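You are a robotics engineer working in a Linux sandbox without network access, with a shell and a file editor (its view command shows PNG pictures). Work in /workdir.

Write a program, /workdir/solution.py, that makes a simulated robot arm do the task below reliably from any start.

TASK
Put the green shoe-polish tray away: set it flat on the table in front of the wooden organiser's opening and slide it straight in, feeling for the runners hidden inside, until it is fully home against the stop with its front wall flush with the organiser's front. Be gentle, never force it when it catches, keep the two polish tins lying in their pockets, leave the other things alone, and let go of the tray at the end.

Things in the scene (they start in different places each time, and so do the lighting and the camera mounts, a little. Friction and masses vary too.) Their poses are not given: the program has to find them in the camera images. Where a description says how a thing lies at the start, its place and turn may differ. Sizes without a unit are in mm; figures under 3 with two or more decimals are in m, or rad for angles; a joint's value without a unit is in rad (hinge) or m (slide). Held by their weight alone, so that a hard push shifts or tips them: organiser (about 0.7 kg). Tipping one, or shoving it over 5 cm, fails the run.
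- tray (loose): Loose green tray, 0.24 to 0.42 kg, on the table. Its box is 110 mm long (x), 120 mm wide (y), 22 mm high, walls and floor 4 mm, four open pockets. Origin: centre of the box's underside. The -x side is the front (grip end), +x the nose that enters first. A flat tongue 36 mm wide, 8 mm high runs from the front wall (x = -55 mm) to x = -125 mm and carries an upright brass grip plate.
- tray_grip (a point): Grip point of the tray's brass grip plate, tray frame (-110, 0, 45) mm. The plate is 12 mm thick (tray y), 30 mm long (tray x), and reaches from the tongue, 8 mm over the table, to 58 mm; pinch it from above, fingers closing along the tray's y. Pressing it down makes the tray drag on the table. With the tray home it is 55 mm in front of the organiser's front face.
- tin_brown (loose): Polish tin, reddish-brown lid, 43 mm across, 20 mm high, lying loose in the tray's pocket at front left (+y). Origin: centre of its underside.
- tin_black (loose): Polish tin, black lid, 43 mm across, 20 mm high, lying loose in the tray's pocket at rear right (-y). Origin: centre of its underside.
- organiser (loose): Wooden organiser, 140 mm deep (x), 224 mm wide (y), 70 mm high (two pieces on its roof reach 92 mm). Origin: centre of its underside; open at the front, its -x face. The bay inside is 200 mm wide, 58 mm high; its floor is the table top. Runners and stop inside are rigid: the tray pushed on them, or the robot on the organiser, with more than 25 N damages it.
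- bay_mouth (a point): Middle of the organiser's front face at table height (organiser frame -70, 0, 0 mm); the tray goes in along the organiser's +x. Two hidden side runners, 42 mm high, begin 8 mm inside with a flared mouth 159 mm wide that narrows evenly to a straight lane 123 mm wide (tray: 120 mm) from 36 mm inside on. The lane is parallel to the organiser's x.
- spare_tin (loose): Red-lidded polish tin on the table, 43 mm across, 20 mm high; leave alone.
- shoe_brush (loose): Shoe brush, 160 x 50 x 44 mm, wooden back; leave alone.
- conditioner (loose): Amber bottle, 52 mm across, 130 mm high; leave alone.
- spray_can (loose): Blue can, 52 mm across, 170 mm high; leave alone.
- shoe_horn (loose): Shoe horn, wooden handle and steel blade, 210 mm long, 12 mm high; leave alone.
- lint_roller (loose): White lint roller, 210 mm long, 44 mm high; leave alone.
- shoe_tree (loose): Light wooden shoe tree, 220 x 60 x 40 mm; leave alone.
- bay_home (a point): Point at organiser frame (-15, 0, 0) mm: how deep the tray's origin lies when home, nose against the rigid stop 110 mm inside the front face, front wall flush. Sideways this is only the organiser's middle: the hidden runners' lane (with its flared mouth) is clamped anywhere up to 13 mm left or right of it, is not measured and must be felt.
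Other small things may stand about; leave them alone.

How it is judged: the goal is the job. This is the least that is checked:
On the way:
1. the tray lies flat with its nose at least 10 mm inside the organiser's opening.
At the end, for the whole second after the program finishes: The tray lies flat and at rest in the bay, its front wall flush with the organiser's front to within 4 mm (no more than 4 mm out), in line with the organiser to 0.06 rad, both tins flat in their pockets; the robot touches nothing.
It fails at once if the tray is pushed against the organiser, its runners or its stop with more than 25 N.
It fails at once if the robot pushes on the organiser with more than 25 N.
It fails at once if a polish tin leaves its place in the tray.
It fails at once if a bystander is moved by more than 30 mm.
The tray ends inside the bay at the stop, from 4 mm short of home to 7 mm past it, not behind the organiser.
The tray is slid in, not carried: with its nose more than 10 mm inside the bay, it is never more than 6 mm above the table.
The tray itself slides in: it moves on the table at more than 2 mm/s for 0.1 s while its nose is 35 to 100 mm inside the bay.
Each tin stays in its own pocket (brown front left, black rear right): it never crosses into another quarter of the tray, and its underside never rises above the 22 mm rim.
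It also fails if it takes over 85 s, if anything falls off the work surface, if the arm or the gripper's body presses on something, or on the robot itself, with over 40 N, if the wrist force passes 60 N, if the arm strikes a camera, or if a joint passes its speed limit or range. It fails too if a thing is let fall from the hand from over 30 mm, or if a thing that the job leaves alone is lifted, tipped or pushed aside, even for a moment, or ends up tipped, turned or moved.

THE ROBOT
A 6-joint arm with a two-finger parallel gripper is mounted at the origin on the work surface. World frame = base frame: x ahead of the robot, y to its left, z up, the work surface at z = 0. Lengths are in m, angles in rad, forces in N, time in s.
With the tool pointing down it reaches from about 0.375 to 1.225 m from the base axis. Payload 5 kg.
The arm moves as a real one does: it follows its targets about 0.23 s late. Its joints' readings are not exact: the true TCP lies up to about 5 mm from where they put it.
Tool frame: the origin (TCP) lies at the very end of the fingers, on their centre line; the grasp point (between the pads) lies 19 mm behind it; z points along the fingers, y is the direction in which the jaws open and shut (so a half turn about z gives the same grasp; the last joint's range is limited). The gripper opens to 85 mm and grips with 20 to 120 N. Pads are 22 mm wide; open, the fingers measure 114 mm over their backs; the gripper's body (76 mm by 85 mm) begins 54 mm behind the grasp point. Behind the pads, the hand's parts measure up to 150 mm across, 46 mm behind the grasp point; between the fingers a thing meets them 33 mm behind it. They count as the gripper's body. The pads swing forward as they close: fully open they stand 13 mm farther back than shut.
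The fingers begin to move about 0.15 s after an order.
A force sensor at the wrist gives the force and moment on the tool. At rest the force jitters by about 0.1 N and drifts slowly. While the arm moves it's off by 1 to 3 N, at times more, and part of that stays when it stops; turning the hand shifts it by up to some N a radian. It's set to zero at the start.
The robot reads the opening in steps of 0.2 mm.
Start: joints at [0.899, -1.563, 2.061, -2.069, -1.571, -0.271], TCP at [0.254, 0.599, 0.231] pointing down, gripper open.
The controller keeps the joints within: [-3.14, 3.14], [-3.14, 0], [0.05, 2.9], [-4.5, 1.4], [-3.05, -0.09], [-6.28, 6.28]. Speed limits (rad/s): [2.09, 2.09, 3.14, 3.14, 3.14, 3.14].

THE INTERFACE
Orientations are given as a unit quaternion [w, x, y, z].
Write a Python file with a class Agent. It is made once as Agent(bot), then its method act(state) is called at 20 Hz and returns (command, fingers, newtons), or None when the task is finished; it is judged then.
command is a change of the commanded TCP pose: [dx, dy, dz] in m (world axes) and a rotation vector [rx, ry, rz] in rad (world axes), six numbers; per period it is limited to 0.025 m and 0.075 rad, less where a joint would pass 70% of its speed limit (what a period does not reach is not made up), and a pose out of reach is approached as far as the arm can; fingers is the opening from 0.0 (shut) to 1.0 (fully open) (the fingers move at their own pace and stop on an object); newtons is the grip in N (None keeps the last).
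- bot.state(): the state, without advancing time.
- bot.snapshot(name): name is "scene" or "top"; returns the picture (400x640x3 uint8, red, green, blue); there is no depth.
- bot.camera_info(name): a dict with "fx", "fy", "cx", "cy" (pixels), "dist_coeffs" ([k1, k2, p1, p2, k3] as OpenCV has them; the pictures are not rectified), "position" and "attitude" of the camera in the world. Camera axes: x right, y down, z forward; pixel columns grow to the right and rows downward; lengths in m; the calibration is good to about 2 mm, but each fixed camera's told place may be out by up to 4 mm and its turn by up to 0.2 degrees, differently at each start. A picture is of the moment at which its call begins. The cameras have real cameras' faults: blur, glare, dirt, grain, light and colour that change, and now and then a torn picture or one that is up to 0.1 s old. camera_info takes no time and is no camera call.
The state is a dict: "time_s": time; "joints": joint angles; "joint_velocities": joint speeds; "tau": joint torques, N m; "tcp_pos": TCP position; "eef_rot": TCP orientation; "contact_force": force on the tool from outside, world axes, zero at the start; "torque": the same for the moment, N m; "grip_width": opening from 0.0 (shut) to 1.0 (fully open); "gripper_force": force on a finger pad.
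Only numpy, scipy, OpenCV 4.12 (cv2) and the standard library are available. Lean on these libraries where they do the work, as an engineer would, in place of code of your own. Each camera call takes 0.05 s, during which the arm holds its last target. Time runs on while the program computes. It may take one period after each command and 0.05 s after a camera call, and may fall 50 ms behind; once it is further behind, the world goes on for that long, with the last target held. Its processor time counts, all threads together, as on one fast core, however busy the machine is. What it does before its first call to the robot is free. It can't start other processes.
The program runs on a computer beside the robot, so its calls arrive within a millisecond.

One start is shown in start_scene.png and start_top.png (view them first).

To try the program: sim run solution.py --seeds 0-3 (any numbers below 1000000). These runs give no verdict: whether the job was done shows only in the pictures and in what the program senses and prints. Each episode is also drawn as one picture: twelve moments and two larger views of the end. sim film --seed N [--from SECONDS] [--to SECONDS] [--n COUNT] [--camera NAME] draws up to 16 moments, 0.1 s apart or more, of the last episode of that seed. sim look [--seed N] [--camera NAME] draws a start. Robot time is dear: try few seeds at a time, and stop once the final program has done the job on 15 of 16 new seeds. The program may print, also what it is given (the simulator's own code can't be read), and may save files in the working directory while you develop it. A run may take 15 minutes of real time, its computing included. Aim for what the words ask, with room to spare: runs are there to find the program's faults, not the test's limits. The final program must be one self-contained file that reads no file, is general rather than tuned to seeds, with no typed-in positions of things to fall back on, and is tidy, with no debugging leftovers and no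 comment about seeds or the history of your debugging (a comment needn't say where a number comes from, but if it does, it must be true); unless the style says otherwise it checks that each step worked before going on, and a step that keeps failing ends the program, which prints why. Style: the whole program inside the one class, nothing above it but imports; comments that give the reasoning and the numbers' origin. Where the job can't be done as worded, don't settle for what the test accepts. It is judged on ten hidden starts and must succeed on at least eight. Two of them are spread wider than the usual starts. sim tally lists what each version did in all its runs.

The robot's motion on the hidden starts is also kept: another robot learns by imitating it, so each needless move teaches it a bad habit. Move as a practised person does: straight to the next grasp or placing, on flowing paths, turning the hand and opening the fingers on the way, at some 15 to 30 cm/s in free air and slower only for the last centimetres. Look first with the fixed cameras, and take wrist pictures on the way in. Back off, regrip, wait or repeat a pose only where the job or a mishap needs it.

View /workdir/start_scene.png

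View /workdir/start_top.png

```bash
cd /workdir; ls -la; sim --help; sim run --help; sim look --help; sim film --help; nproc
```

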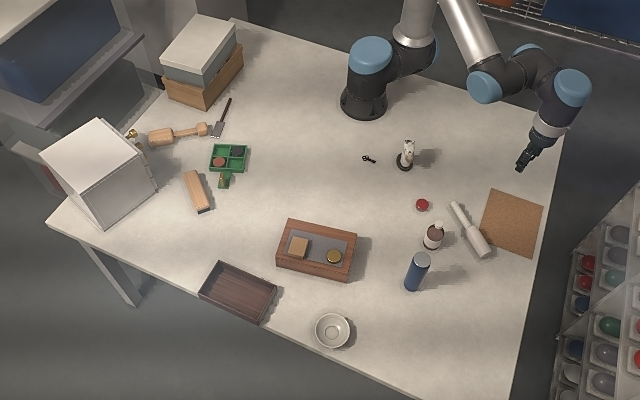

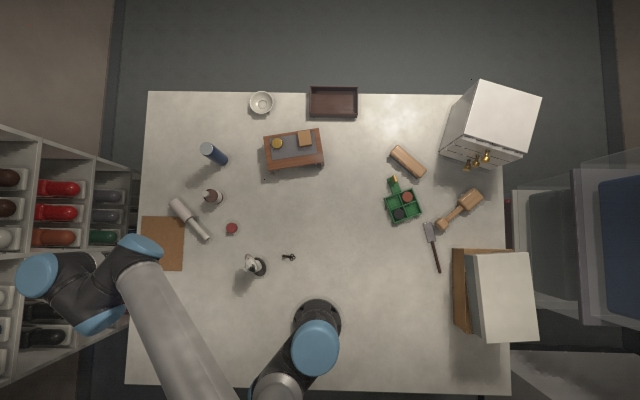

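```text
total 596
drwxr-xr-x  3 agent agent   4096 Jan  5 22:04 .
drwxr-xr-x 23 root  root    4096 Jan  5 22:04 ..
drwxr-xr-x  2 agent agent   4096 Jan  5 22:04 pics
-rw-r--r--  1 agent agent 312602 Jan  1  1970 start_scene.png
-rw-r--r--  1 agent agent 281186 Jan  1  1970 start_top.png
usage: sim [-h] {run,look,film,tally} ...

positional arguments:
  {run,look,film,tally}

options:
  -h, --help            show this help message and exit
usage: sim run [-h] [--seeds SEEDS] [--film] program

positional arguments:
  program

options:
  -h, --help     show this help message and exit
  --seeds SEEDS
  --film
usage: sim look [-h] [--seed SEED] [--camera CAMERA]

options:
  -h, --help       show this help message and exit
  --seed SEED
  --camera CAMERA
usage: sim film [-h] [--seed SEED] [--from START] [--to STOP] [--n N]
                [--camera CAMERA]

options:
  -h, --help       show this help message and exit
  --seed SEED
  --from START
  --to STOP
  --n N
  --camera CAMERA
4
```

```bash
cd /workdir; for s in 0 1 2 3 4 5; do sim look --seed $s --camera top; done; sim look --seed 0; ls -la pics; python3 -c "import cv2,scipy,numpy;print(cv2.__version__,scipy.__version__,numpy.__version__)"; sim tally
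```

```text
picture: /workdir/pics/look_1.png
picture: /workdir/pics/look_2.png
picture: /workdir/pics/look_3.png
picture: /workdir/pics/look_4.png
picture: /workdir/pics/look_5.png
picture: /workdir/pics/look_6.png
picture: /workdir/pics/look_7.png
total 2152
drwxr-xr-x 2 agent agent   4096 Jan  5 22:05 .
drwxr-xr-x 3 agent agent   4096 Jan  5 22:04 ..
-rw-r--r-- 1 agent agent 251720 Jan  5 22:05 look_1.png
-rw-r--r-- 1 agent agent 248820 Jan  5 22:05 look_2.png
-rw-r--r-- 1 agent agent 360318 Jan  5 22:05 look_3.png
-rw-r--r-- 1 agent agent 288409 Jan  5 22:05 look_4.png
-rw-r--r-- 1 agent agent 257599 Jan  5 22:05 look_5.png
-rw-r--r-- 1 agent agent 249078 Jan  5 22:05 look_6.png
-rw-r--r-- 1 agent agent 532304 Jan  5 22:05 look_7.png
4.12.0 1.16.1 2.3.5
no runs yet
```

```bash
cd /workdir; python3 -c "
import cv2,numpy as np
a=[cv2.imread(f'pics/look_{i}.png') for i in range(1,8)]
print([x.shape for x in a])
cv2.imwrite('m.png',np.vstack([np.hstack(a[i:i+2]) for i in (0,2,4)]))"
```

View /workdir/m.png

View /workdir/pics/look_7.png

```text
[(400, 640, 3), (400, 640, 3), (400, 640, 3), (400, 640, 3), (400, 640, 3), (400, 640, 3), (400, 640, 3)]
```

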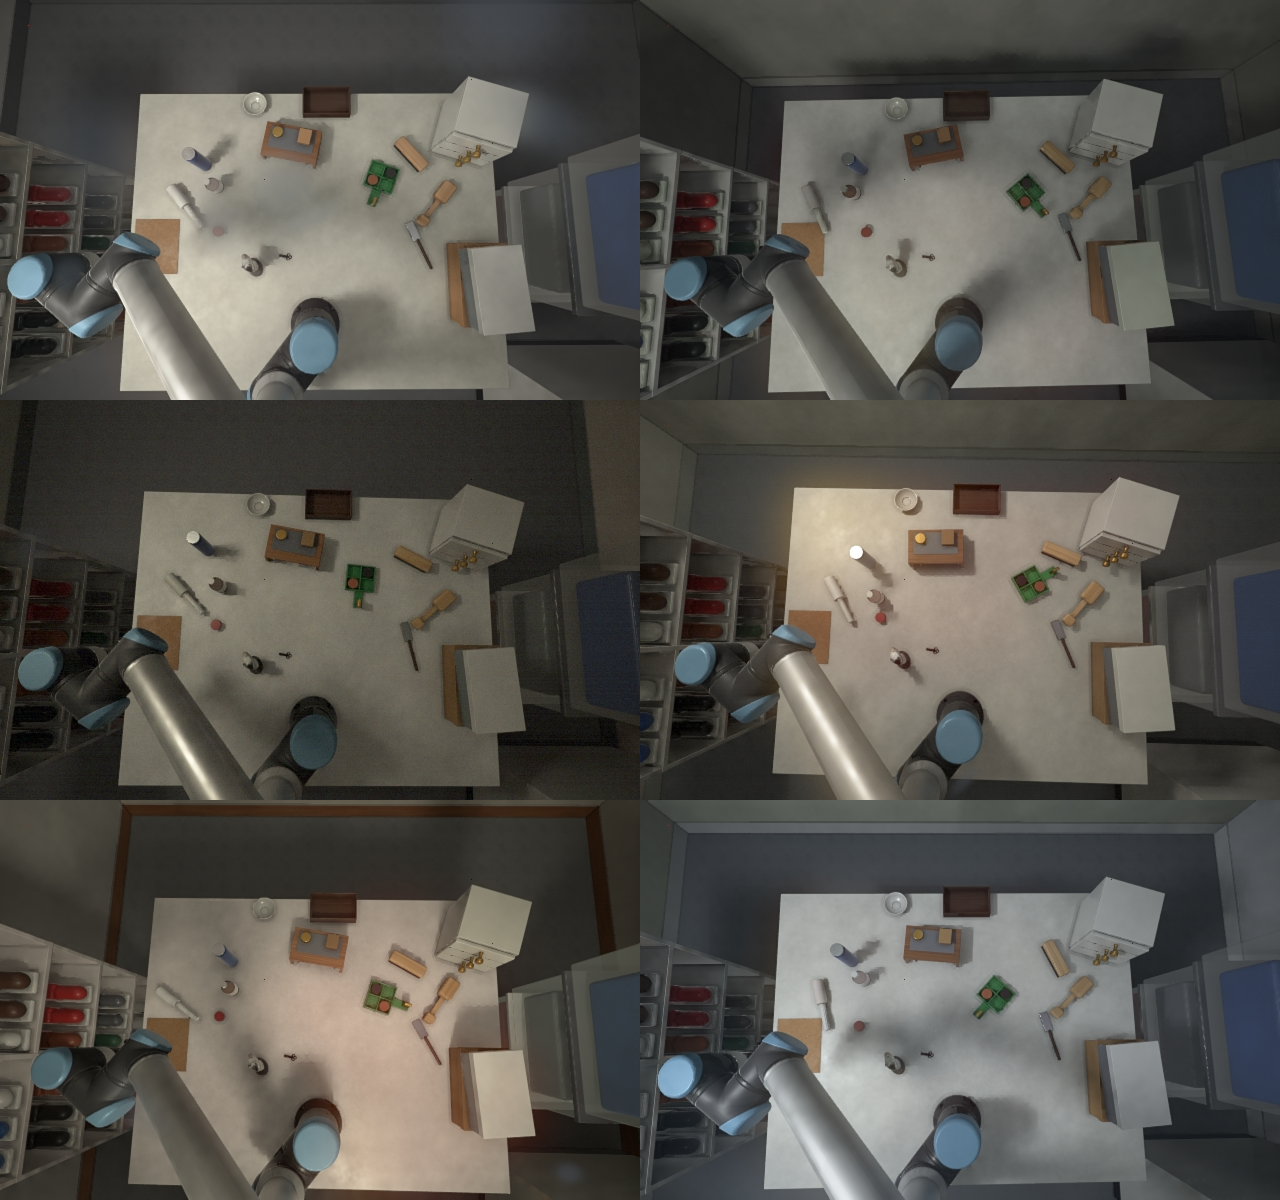

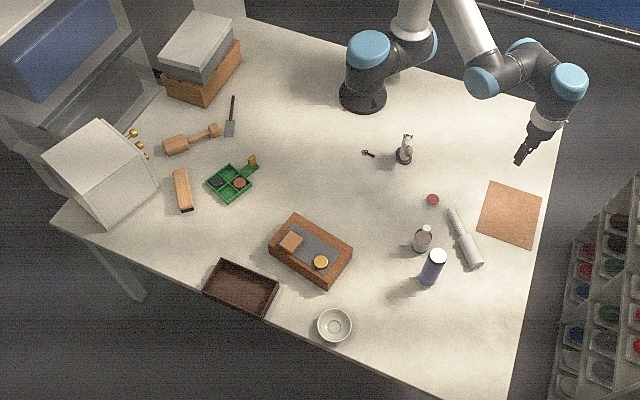

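```bash
cd /workdir; mkdir -p data; cat > cap.py <<'E'
import numpy as np, pickle, os, time
class Agent:
    def __init__(s,bot):
        d={'state':bot.state()}
        for n in('top','scene'):
            d[n]=[]; d[n+'_info']=bot.camera_info(n)
        for k in range(4):
            for n in('top','scene'): d[n].append(bot.snapshot(n))
        name='data/cap_%d.pkl'%int(abs(d['top_info']['position'][0]*1e9)%1e6)
        pickle.dump(d,open(name,'wb')); print(name, d['top_info'],d['scene_info'],d['state'])
    def act(s,st): return None
E
time sim run cap.py --seeds 0-11 > cap.log; head -c 4000 cap.log; ls data pics
```

```text
seed 0: ran (1.7 s)
  peaks (forces smoothed over 0.04 s; joint_speed as a share of its limit): {'wrist_N': 0.02, 'joint_speed': 0.0}
  printed:
    data/cap_926146.pkl {'fx': 291.0111111111112, 'fy': 291.0111111111112, 'cx': 317.72777777777776, 'cy': 204.23333333333332, 'dist_coeffs': array([0., 0., 0., 0., 0.]), 'position': array([ 0.33292615, -0.00901511,  1.1911295 ]), 'attitude': array([ 0.03975855, -0.70389006,  0.70798028, -0.0414964 ])} {'fx': 492.14, 'fy': 492.14, 'cx': 316.42, 'cy': 177.2, 'dist_coeffs': array([0., 0., 0., 0., 0.]), 'position': array([1.31839915, 0.37868231, 1.43004462]), 'attitude': array([-0.16417418,  0.52164348,  0.80012329, -0.24645007])} {'time_s': 0.0, 'joints': array([ 0.89899807, -1.56330086,  2.06120355, -2.06879929, -1.57079944,
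           -0.27100499]), 'joint_velocities': array([ 1.30174958e-03, -7.91955208e-04, -2.73457004e-03, -1.13017847e-03,
           -2.73180574e-03, -1.77945442e-05]), 'tau': array([ 3.79911062e-03, -4.21838147e+01, -4.13708526e+01, -4.10300812e+00,
            3.67313298e-03,  1.82421432e-03]), 'tcp_pos': array([0.25361371, 0.59850062, 0.23134439]), 'eef_rot': array([-1.40028643e-05,  8.33711238e-01,  5.52200659e-01,  4.81652487e-05]), 'contact_force': array([0., 0., 0.]), 'torque': array([-8.75871274e-05, -1.23237886e-03,  7.45478791e-04]), 'gripper_force': 0.0, 'grip_width': 0.9994730679156908}
seed 1: ran (1.7 s)
  peaks (forces smoothed over 0.04 s; joint_speed as a share of its limit): {'wrist_N': 0.02, 'joint_speed': 0.0}
  printed:
    data/cap_4804.pkl {'fx': 291.0111111111112, 'fy': 291.0111111111112, 'cx': 317.72777777777776, 'cy': 204.23333333333332, 'dist_coeffs': array([0., 0., 0., 0., 0.]), 'position': array([3.17004805e-01, 4.83794935e-04, 1.21442923e+00]), 'attitude': array([ 0.04332493, -0.69849464,  0.71296618, -0.04367408])} {'fx': 492.14, 'fy': 492.14, 'cx': 316.42, 'cy': 177.2, 'dist_coeffs': array([0., 0., 0., 0., 0.]), 'position': array([1.32073581, 0.35442787, 1.39514403]), 'attitude': array([-0.1688005 ,  0.5332291 ,  0.79143629, -0.24658005])} {'time_s': 0.0, 'joints': array([ 0.89900041, -1.56329872,  2.0612003 , -2.06880161, -1.57079878,
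           -0.27099883]), 'joint_velocities': array([-0.00053534,  0.00050306, -0.00234275, -0.0001351 ,  0.00238023,
            0.00230019]), 'tau': array([ 4.69931397e-03, -4.21892583e+01, -4.13687981e+01, -4.10239164e+00,
            8.26036894e-03,  4.02946635e-03]), 'tcp_pos': array([0.25361379, 0.59850337, 0.23134536]), 'eef_rot': array([-1.48466646e-05,  8.33712297e-01,  5.52199061e-01,  4.96969389e-05]), 'contact_force': array([0., 0., 0.]), 'torque': array([0.01428397, 0.0095221 , 0.00538236]), 'gripper_force': 0.0, 'grip_width': 0.9994730679156908}
seed 2: ran (1.7 s)
  peaks (forces smoothed over 0.04 s; joint_speed as a share of its limit): {'wrist_N': 0.02, 'joint_speed': 0.0}
  printed:
    data/cap_518292.pkl {'fx': 291.0111111111112, 'fy': 291.0111111111112, 'cx': 317.72777777777776, 'cy': 204.23333333333332, 'dist_coeffs': array([0., 0., 0., 0., 0.]), 'position': array([0.32651829, 0.01791477, 1.21907381]), 'attitude': array([-0.03230623,  0.71075379, -0.70085263,  0.05090128])} {'fx': 492.14, 'fy': 492.14, 'cx': 316.42, 'cy': 177.2, 'dist_coeffs': array([0., 0., 0., 0., 0.]), 'position': array([1.33774973, 0.38461479, 1.41687565]), 'attitude': array([-0.15981279,  0.52715136,  0.79492403, -0.25429727])} {'time_s': 0.0, 'joints': array([ 0.89900354, -1.56329864,  2.0612018 , -2.0687995 , -1.57080132,
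           -0.27099696]), 'joint_velocities': array([-0.00086662, -0.00115557,  0.00161515,  0.00093396,  0.001093  ,
           -0.00197119]), 'tau': array([ 3.81402342e-03, -4.21929175e+01, -4.13710149e+01, -4.10309088e+00,
            4.04980659e-03, -2.82652194e-03]), 'tcp_pos': array([0.25361159, 0.59850258, 0.23134412]), 'eef_rot': array([-1.30721288e-05,  8.33711947e-01,  5.52199589e-01,  4.83376205e-05]), 'contact_force': array([0., 0., 0.]), 'torque': array([-0.00021928,  0.002075data:
cap_142790.pkl
cap_326744.pkl
cap_4804.pkl
cap_494583.pkl
cap_518292.pkl
cap_582344.pkl
cap_602903.pkl
cap_735942.pkl
cap_832225.pkl
cap_907499.pkl
cap_926146.pkl
cap_954957.pkl

pics:
look_1.png
look_2.png
look_3.png
look_4.png
look_5.png
look_6.png
look_7.png

real	0m20.617s
user	0m0.027s
sys	0m0.008s
```

```bash
cd /workdir; i=0; for f in $(grep -o 'data/cap_[0-9]*.pkl' cap.log); do mv $f data/s$i.pkl; i=$((i+1)); done
cat > v.py <<'E'
import cv2,numpy as np,pickle
from scipy.spatial.transform import Rotation as R
def proj(c,P):
    q=c['attitude'];M=R.from_quat([*q[1:],q[0]]).as_matrix()
    p=(np.array(P)-c['position'])@M
    return np.stack([c['fx']*p[...,0]/p[...,2]+c['cx'],c['fy']*p[...,1]/p[...,2]+c['cy']],-1)
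if __name__=='__main__':
  for nm,P in(('org',[.68,.08,.05]),('tray',[.55,-.27,0])):
    rows=[]
    for s in range(8):
        d=pickle.load(open(f'data/s{s}.pkl','rb'))
        for n in('top','scene'):
            im=np.mean(d[n],0).astype(np.uint8)[...,::-1]
            if nm=='tray':
                f=im.astype(np.float32);g=cv2.blur((f[...,1]-np.maximum(f[...,0],f[...,2]))/(f.sum(2)+30),(25,25));g[:,:150]=0;g[:,520:]=0
                v,u=np.unravel_index(g.argmax(),g.shape);h=36
            else: u,v=proj(d[n+'_info'],P).astype(int);h=55
            rows.append(cv2.resize(im[v-h:v+h,u-h:u+h],(400,400),interpolation=cv2.INTER_CUBIC))
    cv2.imwrite(nm+'.png',np.vstack([np.hstack(rows[i:i+4]) for i in range(0,16,4)]))
E
python3 v.py
```

View /workdir/org.png

View /workdir/tray.png

```text
Traceback (most recent call last):
  File "/workdir/v.py", line 18, in <module>
    rows.append(cv2.resize(im[v-h:v+h,u-h:u+h],(400,400),interpolation=cv2.INTER_CUBIC))
                ~~~~~~~~~~^^^^^^^^^^^^^^^^^^^^^^^^^^^^^^^^^^^^^^^^^^^^^^^^^^^^^^^^^^^^^
cv2.error: OpenCV(4.12.0) /io/opencv/modules/imgproc/src/resize.cpp:4208: error: (-215:Assertion failed) !ssize.empty() in function 'resize'
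```

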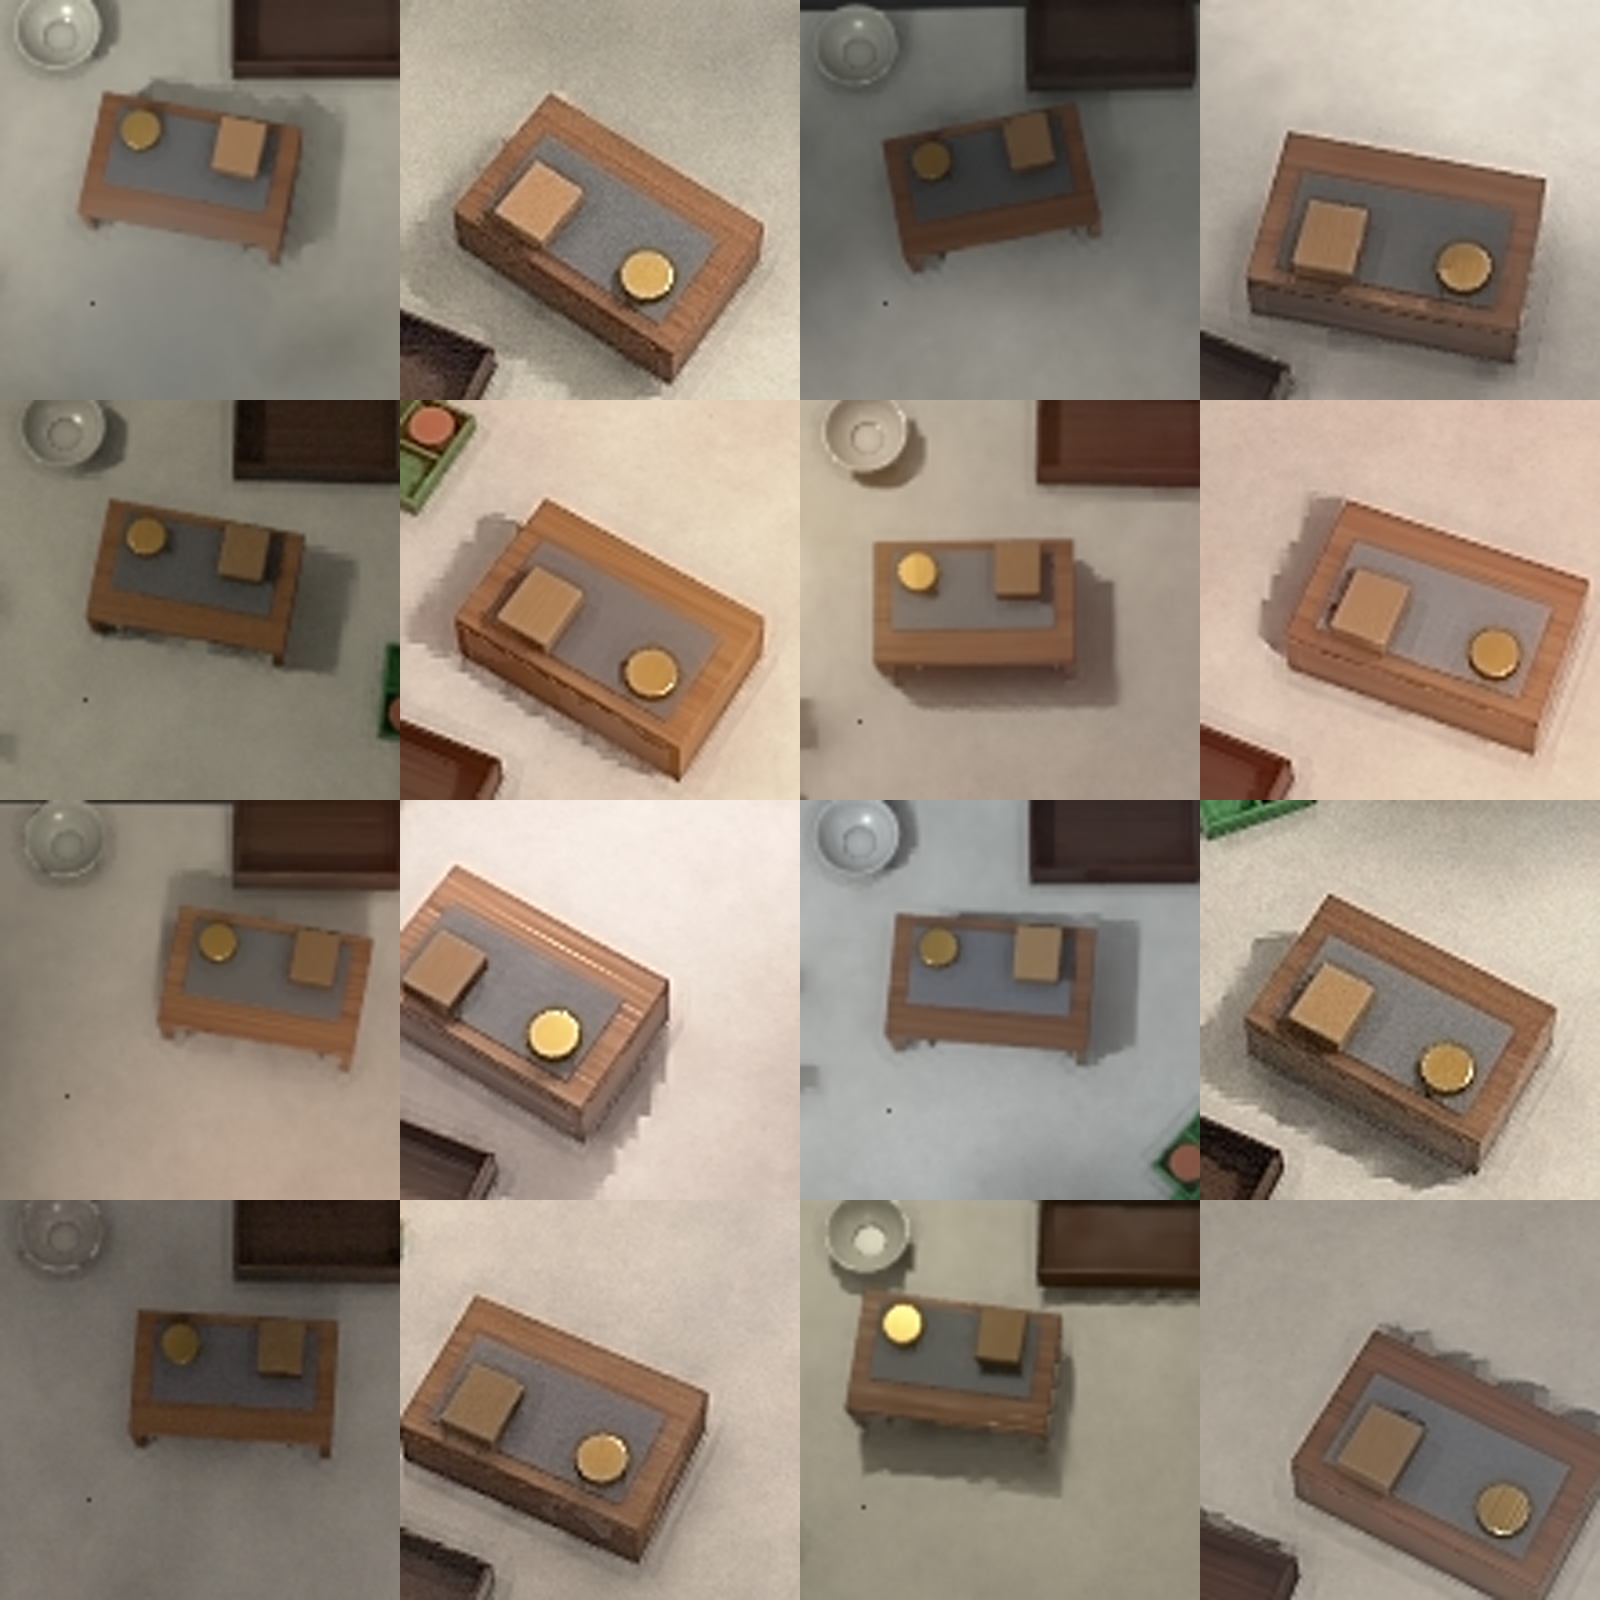

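```text
The path /workdir/tray.png does not exist. Please provide a valid path.
```

```bash
cd /workdir; sed -i 's/g\[:,520:\]=0/g[:,520:]=0;g[:60]=-1;g[340:]=-1;g[:,:150]=-1;g[:,520:]=-1/; s/g=cv2.blur((f\[...,1\]-np.maximum(f\[...,0\],f\[...,2\]))/g=cv2.blur(np.maximum(0,f[...,1]-np.maximum(f[...,0],f[...,2]))/' v.py; python3 v.py
```

View /workdir/tray.png

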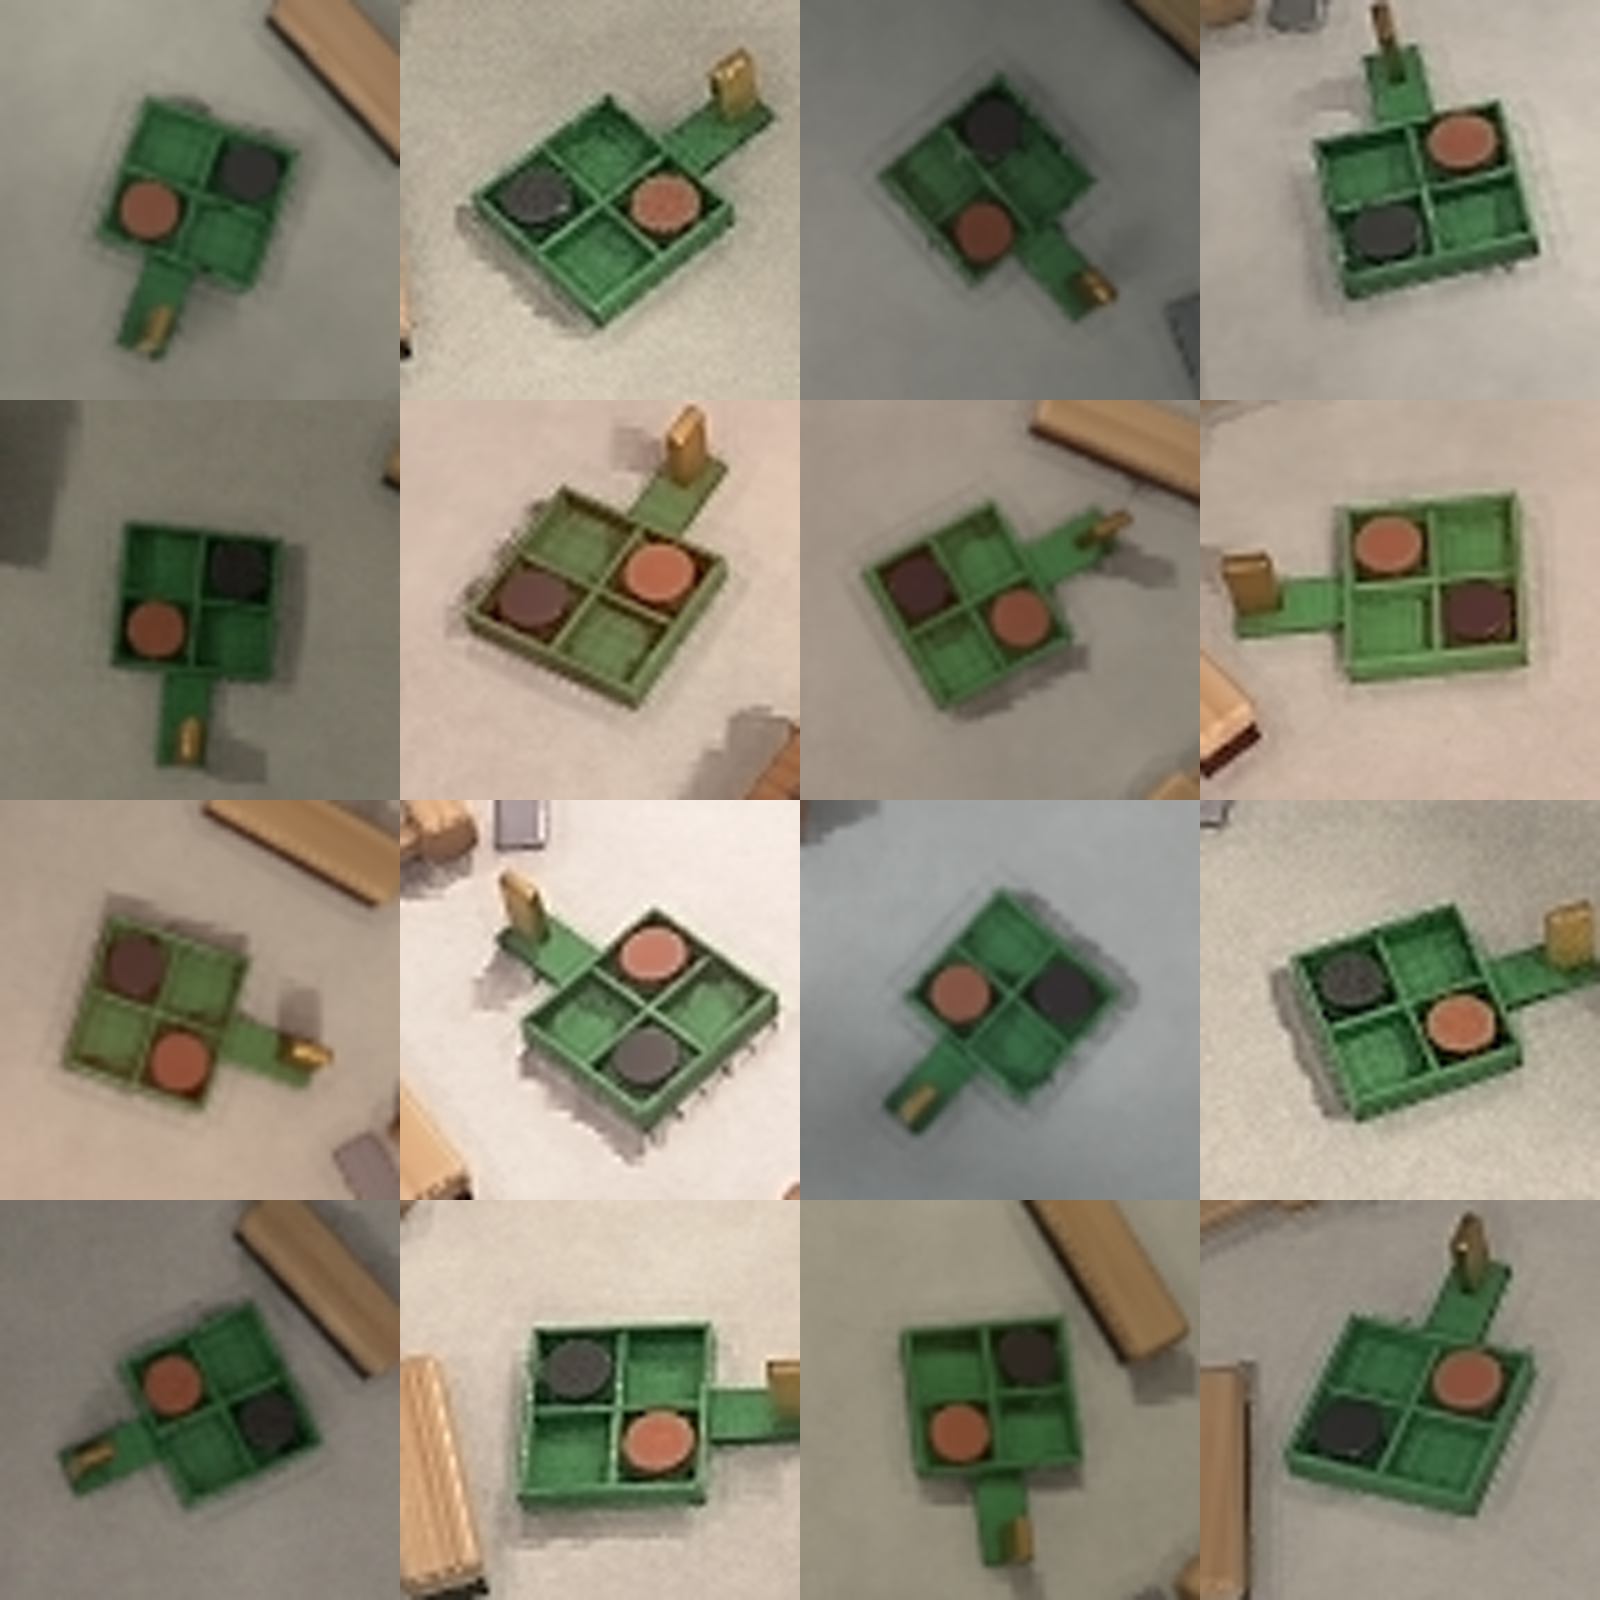

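```bash
cd /workdir; cat > per.py <<'E'
import cv2
import numpy as np
from scipy.ndimage import gaussian_filter1d, map_coordinates
from scipy.optimize import least_squares
from scipy.spatial.transform import Rotation


class Agent:
    CAMERAS = ("top", "scene")
    TRAY = dict(
        name="tray", hue=(-0.6, 1.0, -0.4), plane=0.015, cell=0.005,
        patches=[(-55, 55, -60, 60, 1), (-125, -55, -18, 18, 1), (-47, -7, 9, 49, -0.5),
                 (7, 47, -49, -9, 0), (-125, -95, -6, 6, 0.3)],
        sides=[(55, -54, 55, 54, 0, 22), (49, 60, -49, 60, 0, 22), (-49, -60, 49, -60, 0, 22),
               (-55, 54, -55, 28, 0, 22), (-55, -28, -55, -54, 0, 22),
               (-70, 18, -120, 18, 0, 8), (-120, -18, -70, -18, 0, 8)])
    ORGANISER = dict(
        name="organiser", hue=(1.0, -0.4, -0.6), plane=0.070, cell=0.007,
        patches=[(-70, 70, -112, 112, 1), (-38, 58, -92, 92, 0), (3, 58, -75, -25, 1), (12, 48, 44, 80, 1)],
        sides=[(70, -104, 70, 104, 0, 70), (62, 112, -62, 112, 0, 70), (-62, -112, 62, -112, 0, 70),
               (-70, 90, -70, -90, 58, 70)])

    def photograph(self, name, frames):
        info = self.bot.camera_info(name)
        shots = [self.bot.snapshot(name) for _ in range(frames)]
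        image = np.sort(shots, axis=0)[frames // 2].astype(np.float32) if frames>1 else shots[0].astype(np.float32)
        view = dict(info, axes=Rotation.from_quat(info["attitude"], scalar_first=True).as_matrix())
        x, y = np.meshgrid(np.linspace(0.2, 0.8, 25), np.linspace(-0.45, 0.45, 35))
        u, v = self.project(view, np.stack([x, y, 0 * x], -1))
        table = np.median(cv2.remap(image, u, v, cv2.INTER_LINEAR).reshape(-1, 3), axis=0)
        view["image"] = image / table
        return view

    @staticmethod
    def project(view, points):
        p = (points - view["position"]) @ view["axes"]
        return ((view["fx"] * p[..., 0] / p[..., 2] + view["cx"]).astype(np.float32),
                (view["fy"] * p[..., 1] / p[..., 2] + view["cy"]).astype(np.float32))

    @staticmethod
    def turn(yaw):
        c, s = np.cos(yaw), np.sin(yaw)
        return np.array([[c, -s, 0], [s, c, 0], [0, 0, 1]])

    def search(self, views, model):
        cell = model["cell"]
        xs, ys = np.arange(0.1, 1.05, cell), np.arange(-0.75, 0.75, cell)
        x, y = np.meshgrid(xs, ys, indexing="ij")
        grid = np.stack([x, y, np.full_like(x, model["plane"])], -1)
        plan = 0
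        for view in views:
            rgb = cv2.remap(view["image"], *self.project(view, grid), cv2.INTER_LINEAR)
            plan = plan + np.clip(rgb @ np.float32(model["hue"]) / (rgb @ np.full(3,1/3,np.float32) + 0.1), -0.2, 0.4)
        half = int(0.14 / cell)
        a, b = np.mgrid[-half:half + 1, -half:half + 1] * cell * 1000
        upright = np.zeros(a.shape, np.float32)
        for x0, x1, y0, y1, value in model["patches"]:
            upright[(a >= x0) & (a <= x1) & (b >= y0) & (b <= y1)] = value
        found = []
        for degrees in range(0, 360, 6):
            template = cv2.warpAffine(upright, cv2.getRotationMatrix2D((half, half), degrees, 1), a.shape)
            _, score, _, (j, i) = cv2.minMaxLoc(cv2.matchTemplate(plan, template, cv2.TM_CCOEFF_NORMED))
            found.append((score, xs[i + half], ys[j + half], np.radians(degrees)))
        score, *pose = max(found)
        self.second=max(f[0] for f in found if np.cos(f[3]-pose[2])<.7)
        return np.array(pose), score

    def fit(self, view, model, pose, reaches=(0.016, 0.008, 0.006)):
        pose = np.array(pose, float)
        for reach in reaches:
            axes, origin = self.turn(pose[2]), np.array([pose[0], pose[1], 0])
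            eye = (view["position"] - origin) @ axes
            points, normals = [], []
            for x0, y0, x1, y1, low, high in np.array(model["sides"]) / 1000:
                length = np.hypot(x1 - x0, y1 - y0)
                normal = np.array([y1 - y0, x0 - x1, 0]) / length
                z = low if normal @ (eye - [x0, y0, 0]) > 0 else high
                count = int(length / 0.004)
                points += list(np.linspace([x0, y0, z], [x1, y1, z], count))
                normals += [normal] * count
            points, normals = np.array(points), np.array(normals)
            steps = np.arange(-reach - 0.004, reach + 0.0041, 0.00025)
            rays = (points[:, None] + steps[:, None] * normals[:, None]) @ axes.T + origin
            tint = cv2.remap(view["image"], *self.project(view, rays), cv2.INTER_CUBIC) @ np.float32(model["hue"])
            fall = -gaussian_filter1d(tint, 7, axis=1, order=1, mode="nearest")[:, 16:-16]
            offset, strength = steps[16 + fall.argmax(1)], fall.max(1)
            weight = np.clip(strength / max(np.median(strength), 1e-9), 0, 1)
            lever = points[:, 0] * normals[:, 1] - points[:, 1] * normals[:, 0]
            design = np.column_stack([normals[:, :2], lever, np.ones(len(lever))])
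            A=design*weight[:,None]
            change = least_squares(lambda p: A @ p - offset*weight, np.zeros(4), jac=lambda p: A.copy(), loss="soft_l1", f_scale=0.0007, x_scale=[1,1,10,1], ftol=1e-4).x
            pose += [*(axes[:2, :2] @ change[:2]), change[2]]
        self.grow=change[3]
        return pose, np.mean((np.abs(design @ change - offset) < 0.002)&(weight>.3))
E
cat > tp.py <<'E'
import pickle,time,numpy as np,cv2,sys,glob
cv2.setNumThreads(1)
from per import Agent
np.set_printoptions(precision=3,suppress=True,linewidth=200)
class Bot:
    def __init__(s,d): s.d=d;s.k=0
    def camera_info(s,n): return s.d[n+'_info']
    def snapshot(s,n): s.k+=1;return s.d[n][s.k%4]
acc={}
for M in (Agent.TRAY,Agent.ORGANISER):
  for s in range(12):
    a=Agent();a.bot=Bot(pickle.load(open(f'data/s{s}.pkl','rb')))
    t=time.time();V=[a.photograph(n,1) for n in a.CAMERAS];t1=time.time()
    p,sc=a.search(V,M);t2=time.time()
    r=[(*a.fit(v,M,p),a.grow) for v in V];t3=time.time()
    sd=[np.std([a.fit(a.photograph(n,1),M,p)[0] for k in range(4)],0)*1e3 for n in a.CAMERAS]
    print(s,r[0][0],'sc %.2f %.2f'%(sc,a.second),'d',((r[1][0]-r[0][0])*1e3).round(1),'in %.2f %.2f grow %.1f %.1f'%(r[0][1],r[1][1],r[0][2]*1e3,r[1][2]*1e3),np.round(sd,1).ravel(),'t %.2f %.2f %.2f'%(t1-t,t2-t1,t3-t2))
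    for k,v in enumerate(V):
        x,y=np.mgrid[-.15:.15:.0005,-.15:.15:.0005];P=np.stack([x,y,0*x+(.07 if M['name']!='tray' else .022)],-1)@a.turn(r[k][0][2]).T+[*r[k][0][:2],0]
        acc.setdefault((M['name'],k),[]).append(cv2.remap(v['image'],*a.project(v,P),cv2.INTER_CUBIC))
I=[np.ascontiguousarray((np.mean(v,0)*200).clip(0,255).astype(np.uint8)[...,::-1]) for v in acc.values()]
for i in (0,1): cv2.rectangle(I[i],(180,190),(420,410),(0,0,255))
for i in (2,3): cv2.rectangle(I[i],(76,160),(524,440),(255,0,0))
cv2.imwrite('m.png',np.vstack([np.hstack(I[:2]),np.hstack(I[2:])]))
E
python3 tp.py
```

View /workdir/m.png

```text
0 [ 0.583 -0.274  5.919] sc 0.91 0.73 d [-15.   -0.4   2. ] in 0.95 0.70 grow -0.1 -0.1 [0.1 0.  0.9 0.1 0.1 3.6] t 0.02 0.06 0.02
1 [ 0.512 -0.284  0.673] sc 0.91 0.73 d [ 2.6 -9.7  4.5] in 0.79 0.77 grow -0.5 0.4 [0.2 0.1 1.7 0.4 0.1 1.2] t 0.01 0.05 0.01
2 [ 0.585 -0.191  6.189] sc 0.91 0.73 d [-11.6   8.4   0.7] in 0.95 0.53 grow -0.1 -1.2 [ 0.2  0.1  1.3  0.2  0.2 10.3] t 0.00 0.05 0.01
3 [ 0.544 -0.283  2.094] sc 0.90 0.76 d [-2.4  1.9  4.2] in 0.86 0.54 grow 0.4 -0.4 [0.1 0.1 0.7 0.2 0.2 1.2] t 0.00 0.05 0.01
4 [ 0.508 -0.248  1.258] sc 0.89 0.69 d [-12.5  -9.2  20. ] in 0.82 0.61 grow 0.1 -0.6 [0.1 0.1 0.8 0.2 0.1 4.1] t 0.00 0.05 0.02
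5 [ 0.5   -0.168  5.537] sc 0.93 0.75 d [-1.5 -6.9  2.9] in 0.94 0.70 grow 0.0 -0.3 [0.1 0.1 0.4 0.2 0.2 3.8] t 0.00 0.05 0.02
6 [ 0.622 -0.288  5.153] sc 0.92 0.74 d [ 2.4 -1.4 -5.6] in 0.95 0.64 grow -0.0 -0.8 [0.  0.1 2.7 0.2 0.1 3.8] t 0.00 0.05 0.02
7 [ 0.565 -0.291  0.112] sc 0.93 0.75 d [-11.4   2.4  -1. ] in 0.93 0.77 grow -0.5 -0.0 [0.  0.  0.5 0.3 0.2 3. ] t 0.00 0.05 0.01
8 [ 0.519 -0.215  4.862] sc 0.91 0.75 d [ 4.7  1.5 -8.9] in 0.90 0.74 grow 0.8 -0.9 [0.2 0.2 1.7 0.1 0.1 0.9] t 0.00 0.05 0.01
9 [ 0.511 -0.149  1.419] sc 0.91 0.73 d [-8.4  3.3 17.3] in 0.89 0.69 grow -0.2 -1.2 [0.1 0.2 2.7 0.2 0.2 2.9] t 0.00 0.05 0.02
10 [ 0.512 -0.108  1.774] sc 0.91 0.73 d [-1.7  5.2 16.9] in 0.94 0.60 grow -0.3 -1.3 [0.  0.1 0.5 0.3 0.2 2.4] t 0.00 0.05 0.01
11 [ 0.526 -0.236  0.146] sc 0.92 0.76 d [-2.6 -3.4  1.4] in 0.91 0.81 grow 0.1 -0.2 [0.1 0.  0.7 0.3 0.1 2.9] t 0.00 0.05 0.01
0 [0.712 0.094 6.088] sc 0.85 0.62 d [-11.4  -0.2  -0.9] in 0.99 1.00 grow -1.0 -0.1 [0.  0.  0.5 0.1 0.1 0.6] t 0.00 0.02 0.02
1 [0.704 0.094 0.178] sc 0.86 0.54 d [ 6.2 -7.6  1.5] in 1.00 0.98 grow -1.2 -1.1 [0.  0.  0.9 0.  0.  0.2] t 0.00 0.03 0.02
2 [0.705 0.086 6.116] sc 0.84 0.62 d [-5.7  7.1  3. ] in 0.98 0.99 grow -0.5 -0.4 [0.  0.  0.6 0.  0.  0.1] t 0.00 0.02 0.02
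3 [0.678 0.111 0.039] sc 0.82 0.55 d [ 1.7 -0.9 -4.8] in 0.81 0.86 grow -0.4 -0.9 [0.1 0.1 0.2 0.  0.1 0.1] t 0.00 0.03 0.02
4 [0.703 0.009 6.112] sc 0.82 0.55 d [-5.4 -3.4  3.1] in 0.99 0.90 grow -1.0 0.0 [0.  0.  0.4 0.  0.  0.1] t 0.00 0.03 0.02
5 [0.699 0.09  6.194] sc 0.88 0.57 d [ 0.1 -3.8  2.4] in 0.99 0.77 grow -1.5 -0.4 [0.  0.1 0.7 0.1 0.1 0.3] t 0.00 0.02 0.02
6 [0.705 0.045 6.233] sc 0.82 0.52 d [5.1 1.5 3.4] in 0.99 0.98 grow -1.1 -0.5 [0.1 0.1 0.5 0.  0.  0.3] t 0.00 0.02 0.02
7 [0.722 0.137 6.173] sc 0.83 0.50 d [-6.4  2.2 -1. ] in 0.86 0.92 grow -1.5 -0.5 [0.  0.  0.5 0.  0.  0.3] t 0.00 0.03 0.02
8 [0.694 0.091 0.115] sc 0.84 0.52 d [ 4.8 -0.6  1.9] in 0.99 0.93 grow -0.7 -1.9 [0.  0.  0.9 0.  0.  0.2] t 0.00 0.03 0.02
9 [0.638 0.162 0.11 ] sc 0.88 0.59 d [-5.8  2.9  2.2] in 0.96 0.88 grow -0.9 -0.7 [0.1 0.1 1.9 0.  0.  0.5] t 0.00 0.03 0.02
10 [ 0.7   -0.036  6.14 ] sc 0.83 0.52 d [ 3.   6.1 -1.7] in 1.00 0.91 grow -0.9 -0.6 [0.  0.  0.5 0.  0.  0.5] t 0.00 0.03 0.02
11 [ 0.67  -0.008  6.094] sc 0.87 0.56 d [ 2.2 -1.7  2.7] in 0.99 1.00 grow -0.7 -0.7 [0.1 0.1 0.4 0.  0.  0.1] t 0.00 0.02 0.02
```

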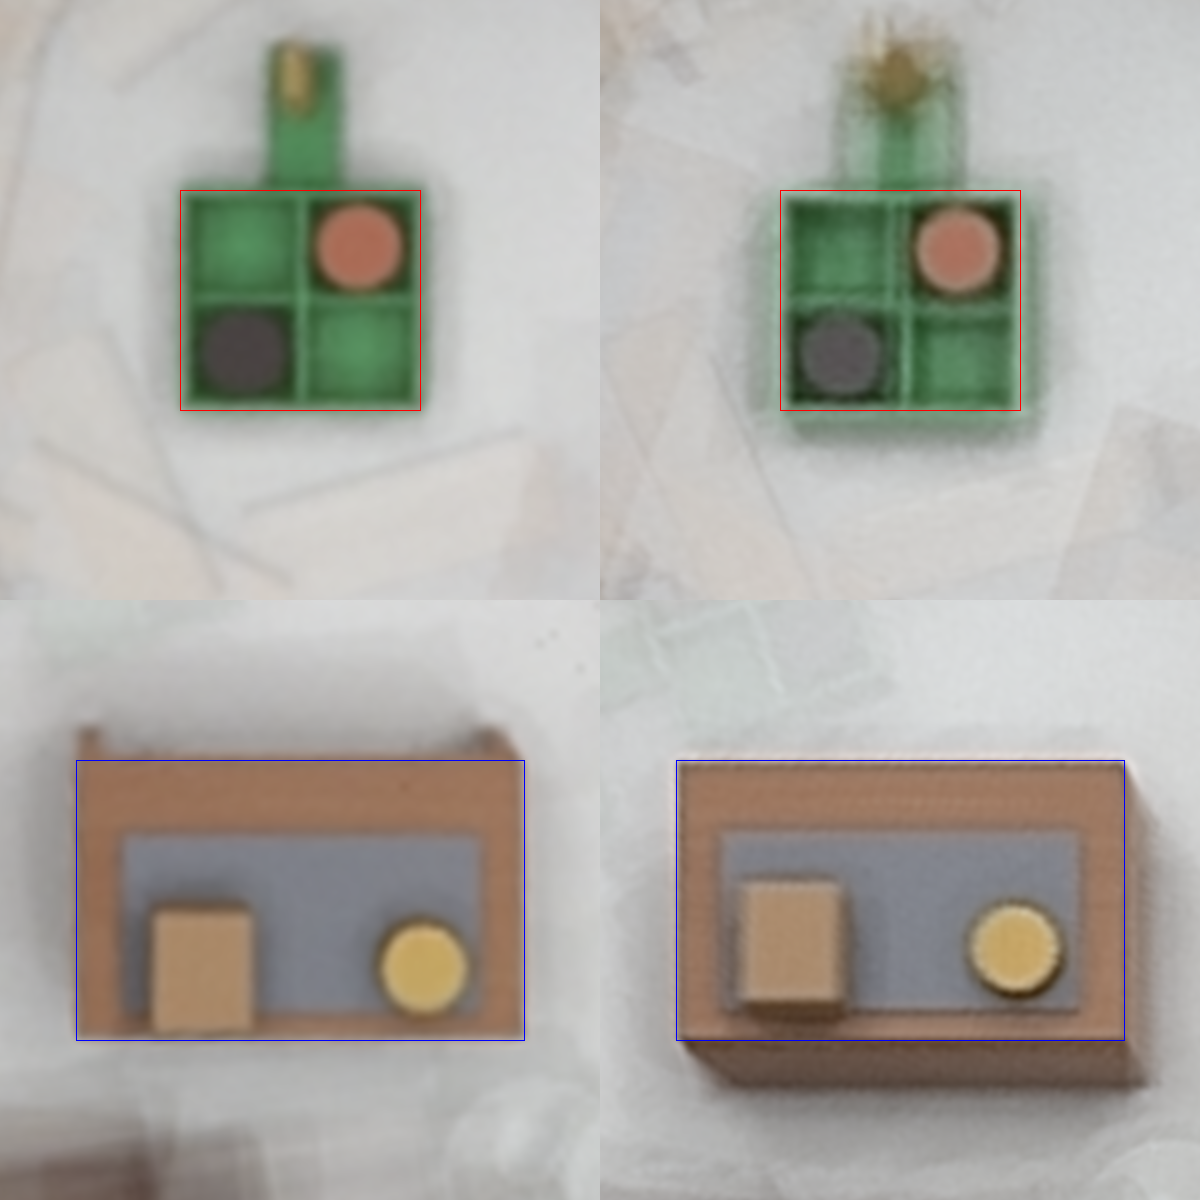

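```bash
cd /workdir; python3 - <<'E'
s=open('per.py').read()
s=s.replace('''tint = cv2.remap(view["image"], *self.project(view, rays), cv2.INTER_CUBIC) @ np.float32(model["hue"])''','''rgb = cv2.remap(view["image"], *self.project(view, rays), cv2.INTER_CUBIC)
            tint = rgb @ np.float32(model["hue"]) / (rgb @ np.full(3,1/3,np.float32) + 0.3)
            tint = np.clip(tint, -0.05, np.percentile(tint[:, steps<0],70))''')
s=s.replace("(-38, 58, -92, 92, 0), (3, 58, -75, -25, 1), (12, 48, 44, 80, 1)","(-33, 55, -90, 90, 0), (0, 55, -75, -27, 1), (11, 49, 40, 78, 1)")
open('per.py','w').write(s)
E
python3 tp.py
```

View /workdir/m.png

```text
0 [ 0.583 -0.274  5.918] sc 0.91 0.73 d [-12.1   0.4   3. ] in 0.89 0.94 grow -1.4 -1.6 [0.  0.  0.5 0.1 0.1 1.6] t 0.01 0.06 0.02
1 [ 0.512 -0.284  0.678] sc 0.91 0.73 d [ 6.6 -8.   0. ] in 0.89 0.76 grow -1.3 -1.9 [0.  0.1 1.1 0.1 0.1 0.9] t 0.00 0.05 0.01
2 [ 0.583 -0.191  6.185] sc 0.91 0.73 d [-7.2  9.6  7.7] in 0.90 0.77 grow -1.6 -0.8 [0.1 0.2 1.5 0.  0.  1.1] t 0.00 0.05 0.02
3 [ 0.542 -0.283  2.101] sc 0.90 0.76 d [ 2.4  2.7 -4.9] in 0.85 0.73 grow -0.4 -1.5 [0.1 0.  1.3 0.1 0.2 0.4] t 0.00 0.05 0.01
4 [ 0.508 -0.248  1.257] sc 0.89 0.69 d [-7.4 -6.2  3.5] in 0.86 0.77 grow -0.3 -2.1 [0.  0.1 0.5 0.1 0.1 1.3] t 0.00 0.05 0.02
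5 [ 0.5   -0.168  5.535] sc 0.93 0.75 d [-0.1 -6.2  8. ] in 0.94 0.79 grow -1.2 -1.6 [0.1 0.  0.3 0.5 0.4 2. ] t 0.00 0.05 0.01
6 [ 0.622 -0.287  5.161] sc 0.92 0.74 d [  4.6  -0.1 -20.8] in 0.91 0.67 grow -1.7 -2.8 [0.1 0.2 1.7 0.1 0.2 3.1] t 0.00 0.05 0.02
7 [ 0.563 -0.29   0.117] sc 0.93 0.75 d [-7.5  3.4 -0.1] in 0.94 0.95 grow -1.5 -1.2 [0.1 0.  0.4 0.  0.  0.1] t 0.00 0.05 0.02
8 [ 0.521 -0.213  4.877] sc 0.91 0.75 d [  3.8   0.9 -25.3] in 0.83 0.82 grow -0.6 -2.3 [0.  0.  0.8 0.  0.  0.1] t 0.00 0.05 0.01
9 [ 0.51 -0.15  1.42] sc 0.91 0.73 d [-5.7  5.5 10.4] in 0.82 0.80 grow -1.4 -2.3 [0.2 0.2 1.9 0.1 0.  0.3] t 0.00 0.05 0.01
10 [ 0.512 -0.108  1.775] sc 0.91 0.73 d [ 1.6  6.5 -0.8] in 0.91 0.59 grow -2.0 -2.2 [0.1 0.  0.6 0.1 0.3 2.7] t 0.00 0.05 0.01
11 [ 0.528 -0.235  0.149] sc 0.92 0.76 d [-1.8 -1.8  8.9] in 0.88 0.91 grow -0.9 -1.8 [0.1 0.  0.5 0.1 0.  0.6] t 0.00 0.05 0.02
0 [0.712 0.093 6.092] sc 0.88 0.68 d [-11.4   0.4  -5.7] in 0.99 0.99 grow -1.0 -0.6 [0.  0.  0.3 0.1 0.1 0.8] t 0.00 0.02 0.02
1 [0.704 0.094 0.18 ] sc 0.91 0.64 d [ 6.3 -7.5 -1.9] in 0.99 0.99 grow -1.9 -1.5 [0.  0.  0.6 0.  0.  0.1] t 0.00 0.02 0.02
2 [0.704 0.086 6.119] sc 0.90 0.70 d [-4.8  7.7  1.3] in 0.96 0.99 grow -0.6 -0.9 [0.1 0.  0.3 0.  0.  0.2] t 0.00 0.02 0.02
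3 [0.676 0.109 0.038] sc 0.86 0.62 d [ 3.8 -0.5 -3.2] in 0.77 0.95 grow 0.5 -1.3 [0.  0.  0.3 0.  0.  0.1] t 0.00 0.02 0.02
4 [0.703 0.009 6.113] sc 0.86 0.63 d [-5.7 -3.7  2.1] in 0.97 0.87 grow -1.4 -0.4 [0.  0.  0.4 0.  0.  0.1] t 0.00 0.02 0.02
5 [0.699 0.09  6.199] sc 0.91 0.66 d [-0.2 -3.5 -3.8] in 0.99 0.79 grow -1.8 -0.7 [0.  0.  0.4 0.2 0.1 0.8] t 0.00 0.02 0.02
6 [0.705 0.045 6.235] sc 0.85 0.61 d [5.1 1.4 0.2] in 0.99 0.98 grow -1.9 -0.9 [0.1 0.1 1.4 0.  0.  0.2] t 0.00 0.02 0.02
7 [0.721 0.137 6.175] sc 0.84 0.57 d [-5.5  2.3 -4.1] in 0.85 0.91 grow -1.5 -0.7 [0.1 0.  0.4 0.  0.1 0.2] t 0.00 0.02 0.02
8 [0.694 0.091 0.115] sc 0.88 0.60 d [ 5.1 -0.5  0.1] in 0.99 0.99 grow -1.3 -1.9 [0.  0.  0.7 0.  0.  0.2] t 0.00 0.02 0.02
9 [0.638 0.162 0.113] sc 0.89 0.66 d [-5.6  3.1 -1.8] in 0.94 0.89 grow -1.2 -1.0 [0.1 0.1 1.6 0.  0.  0.3] t 0.01 0.02 0.02
10 [ 0.7   -0.036  6.137] sc 0.87 0.61 d [2.8 6.3 0.4] in 0.97 0.91 grow -1.2 -0.9 [0.  0.  0.4 0.  0.  0.5] t 0.00 0.02 0.02
11 [ 0.67  -0.008  6.095] sc 0.88 0.62 d [ 1.8 -1.7  0.6] in 0.97 1.00 grow -1.1 -1.1 [0.  0.  0.3 0.  0.  0.1] t 0.00 0.02 0.02
```

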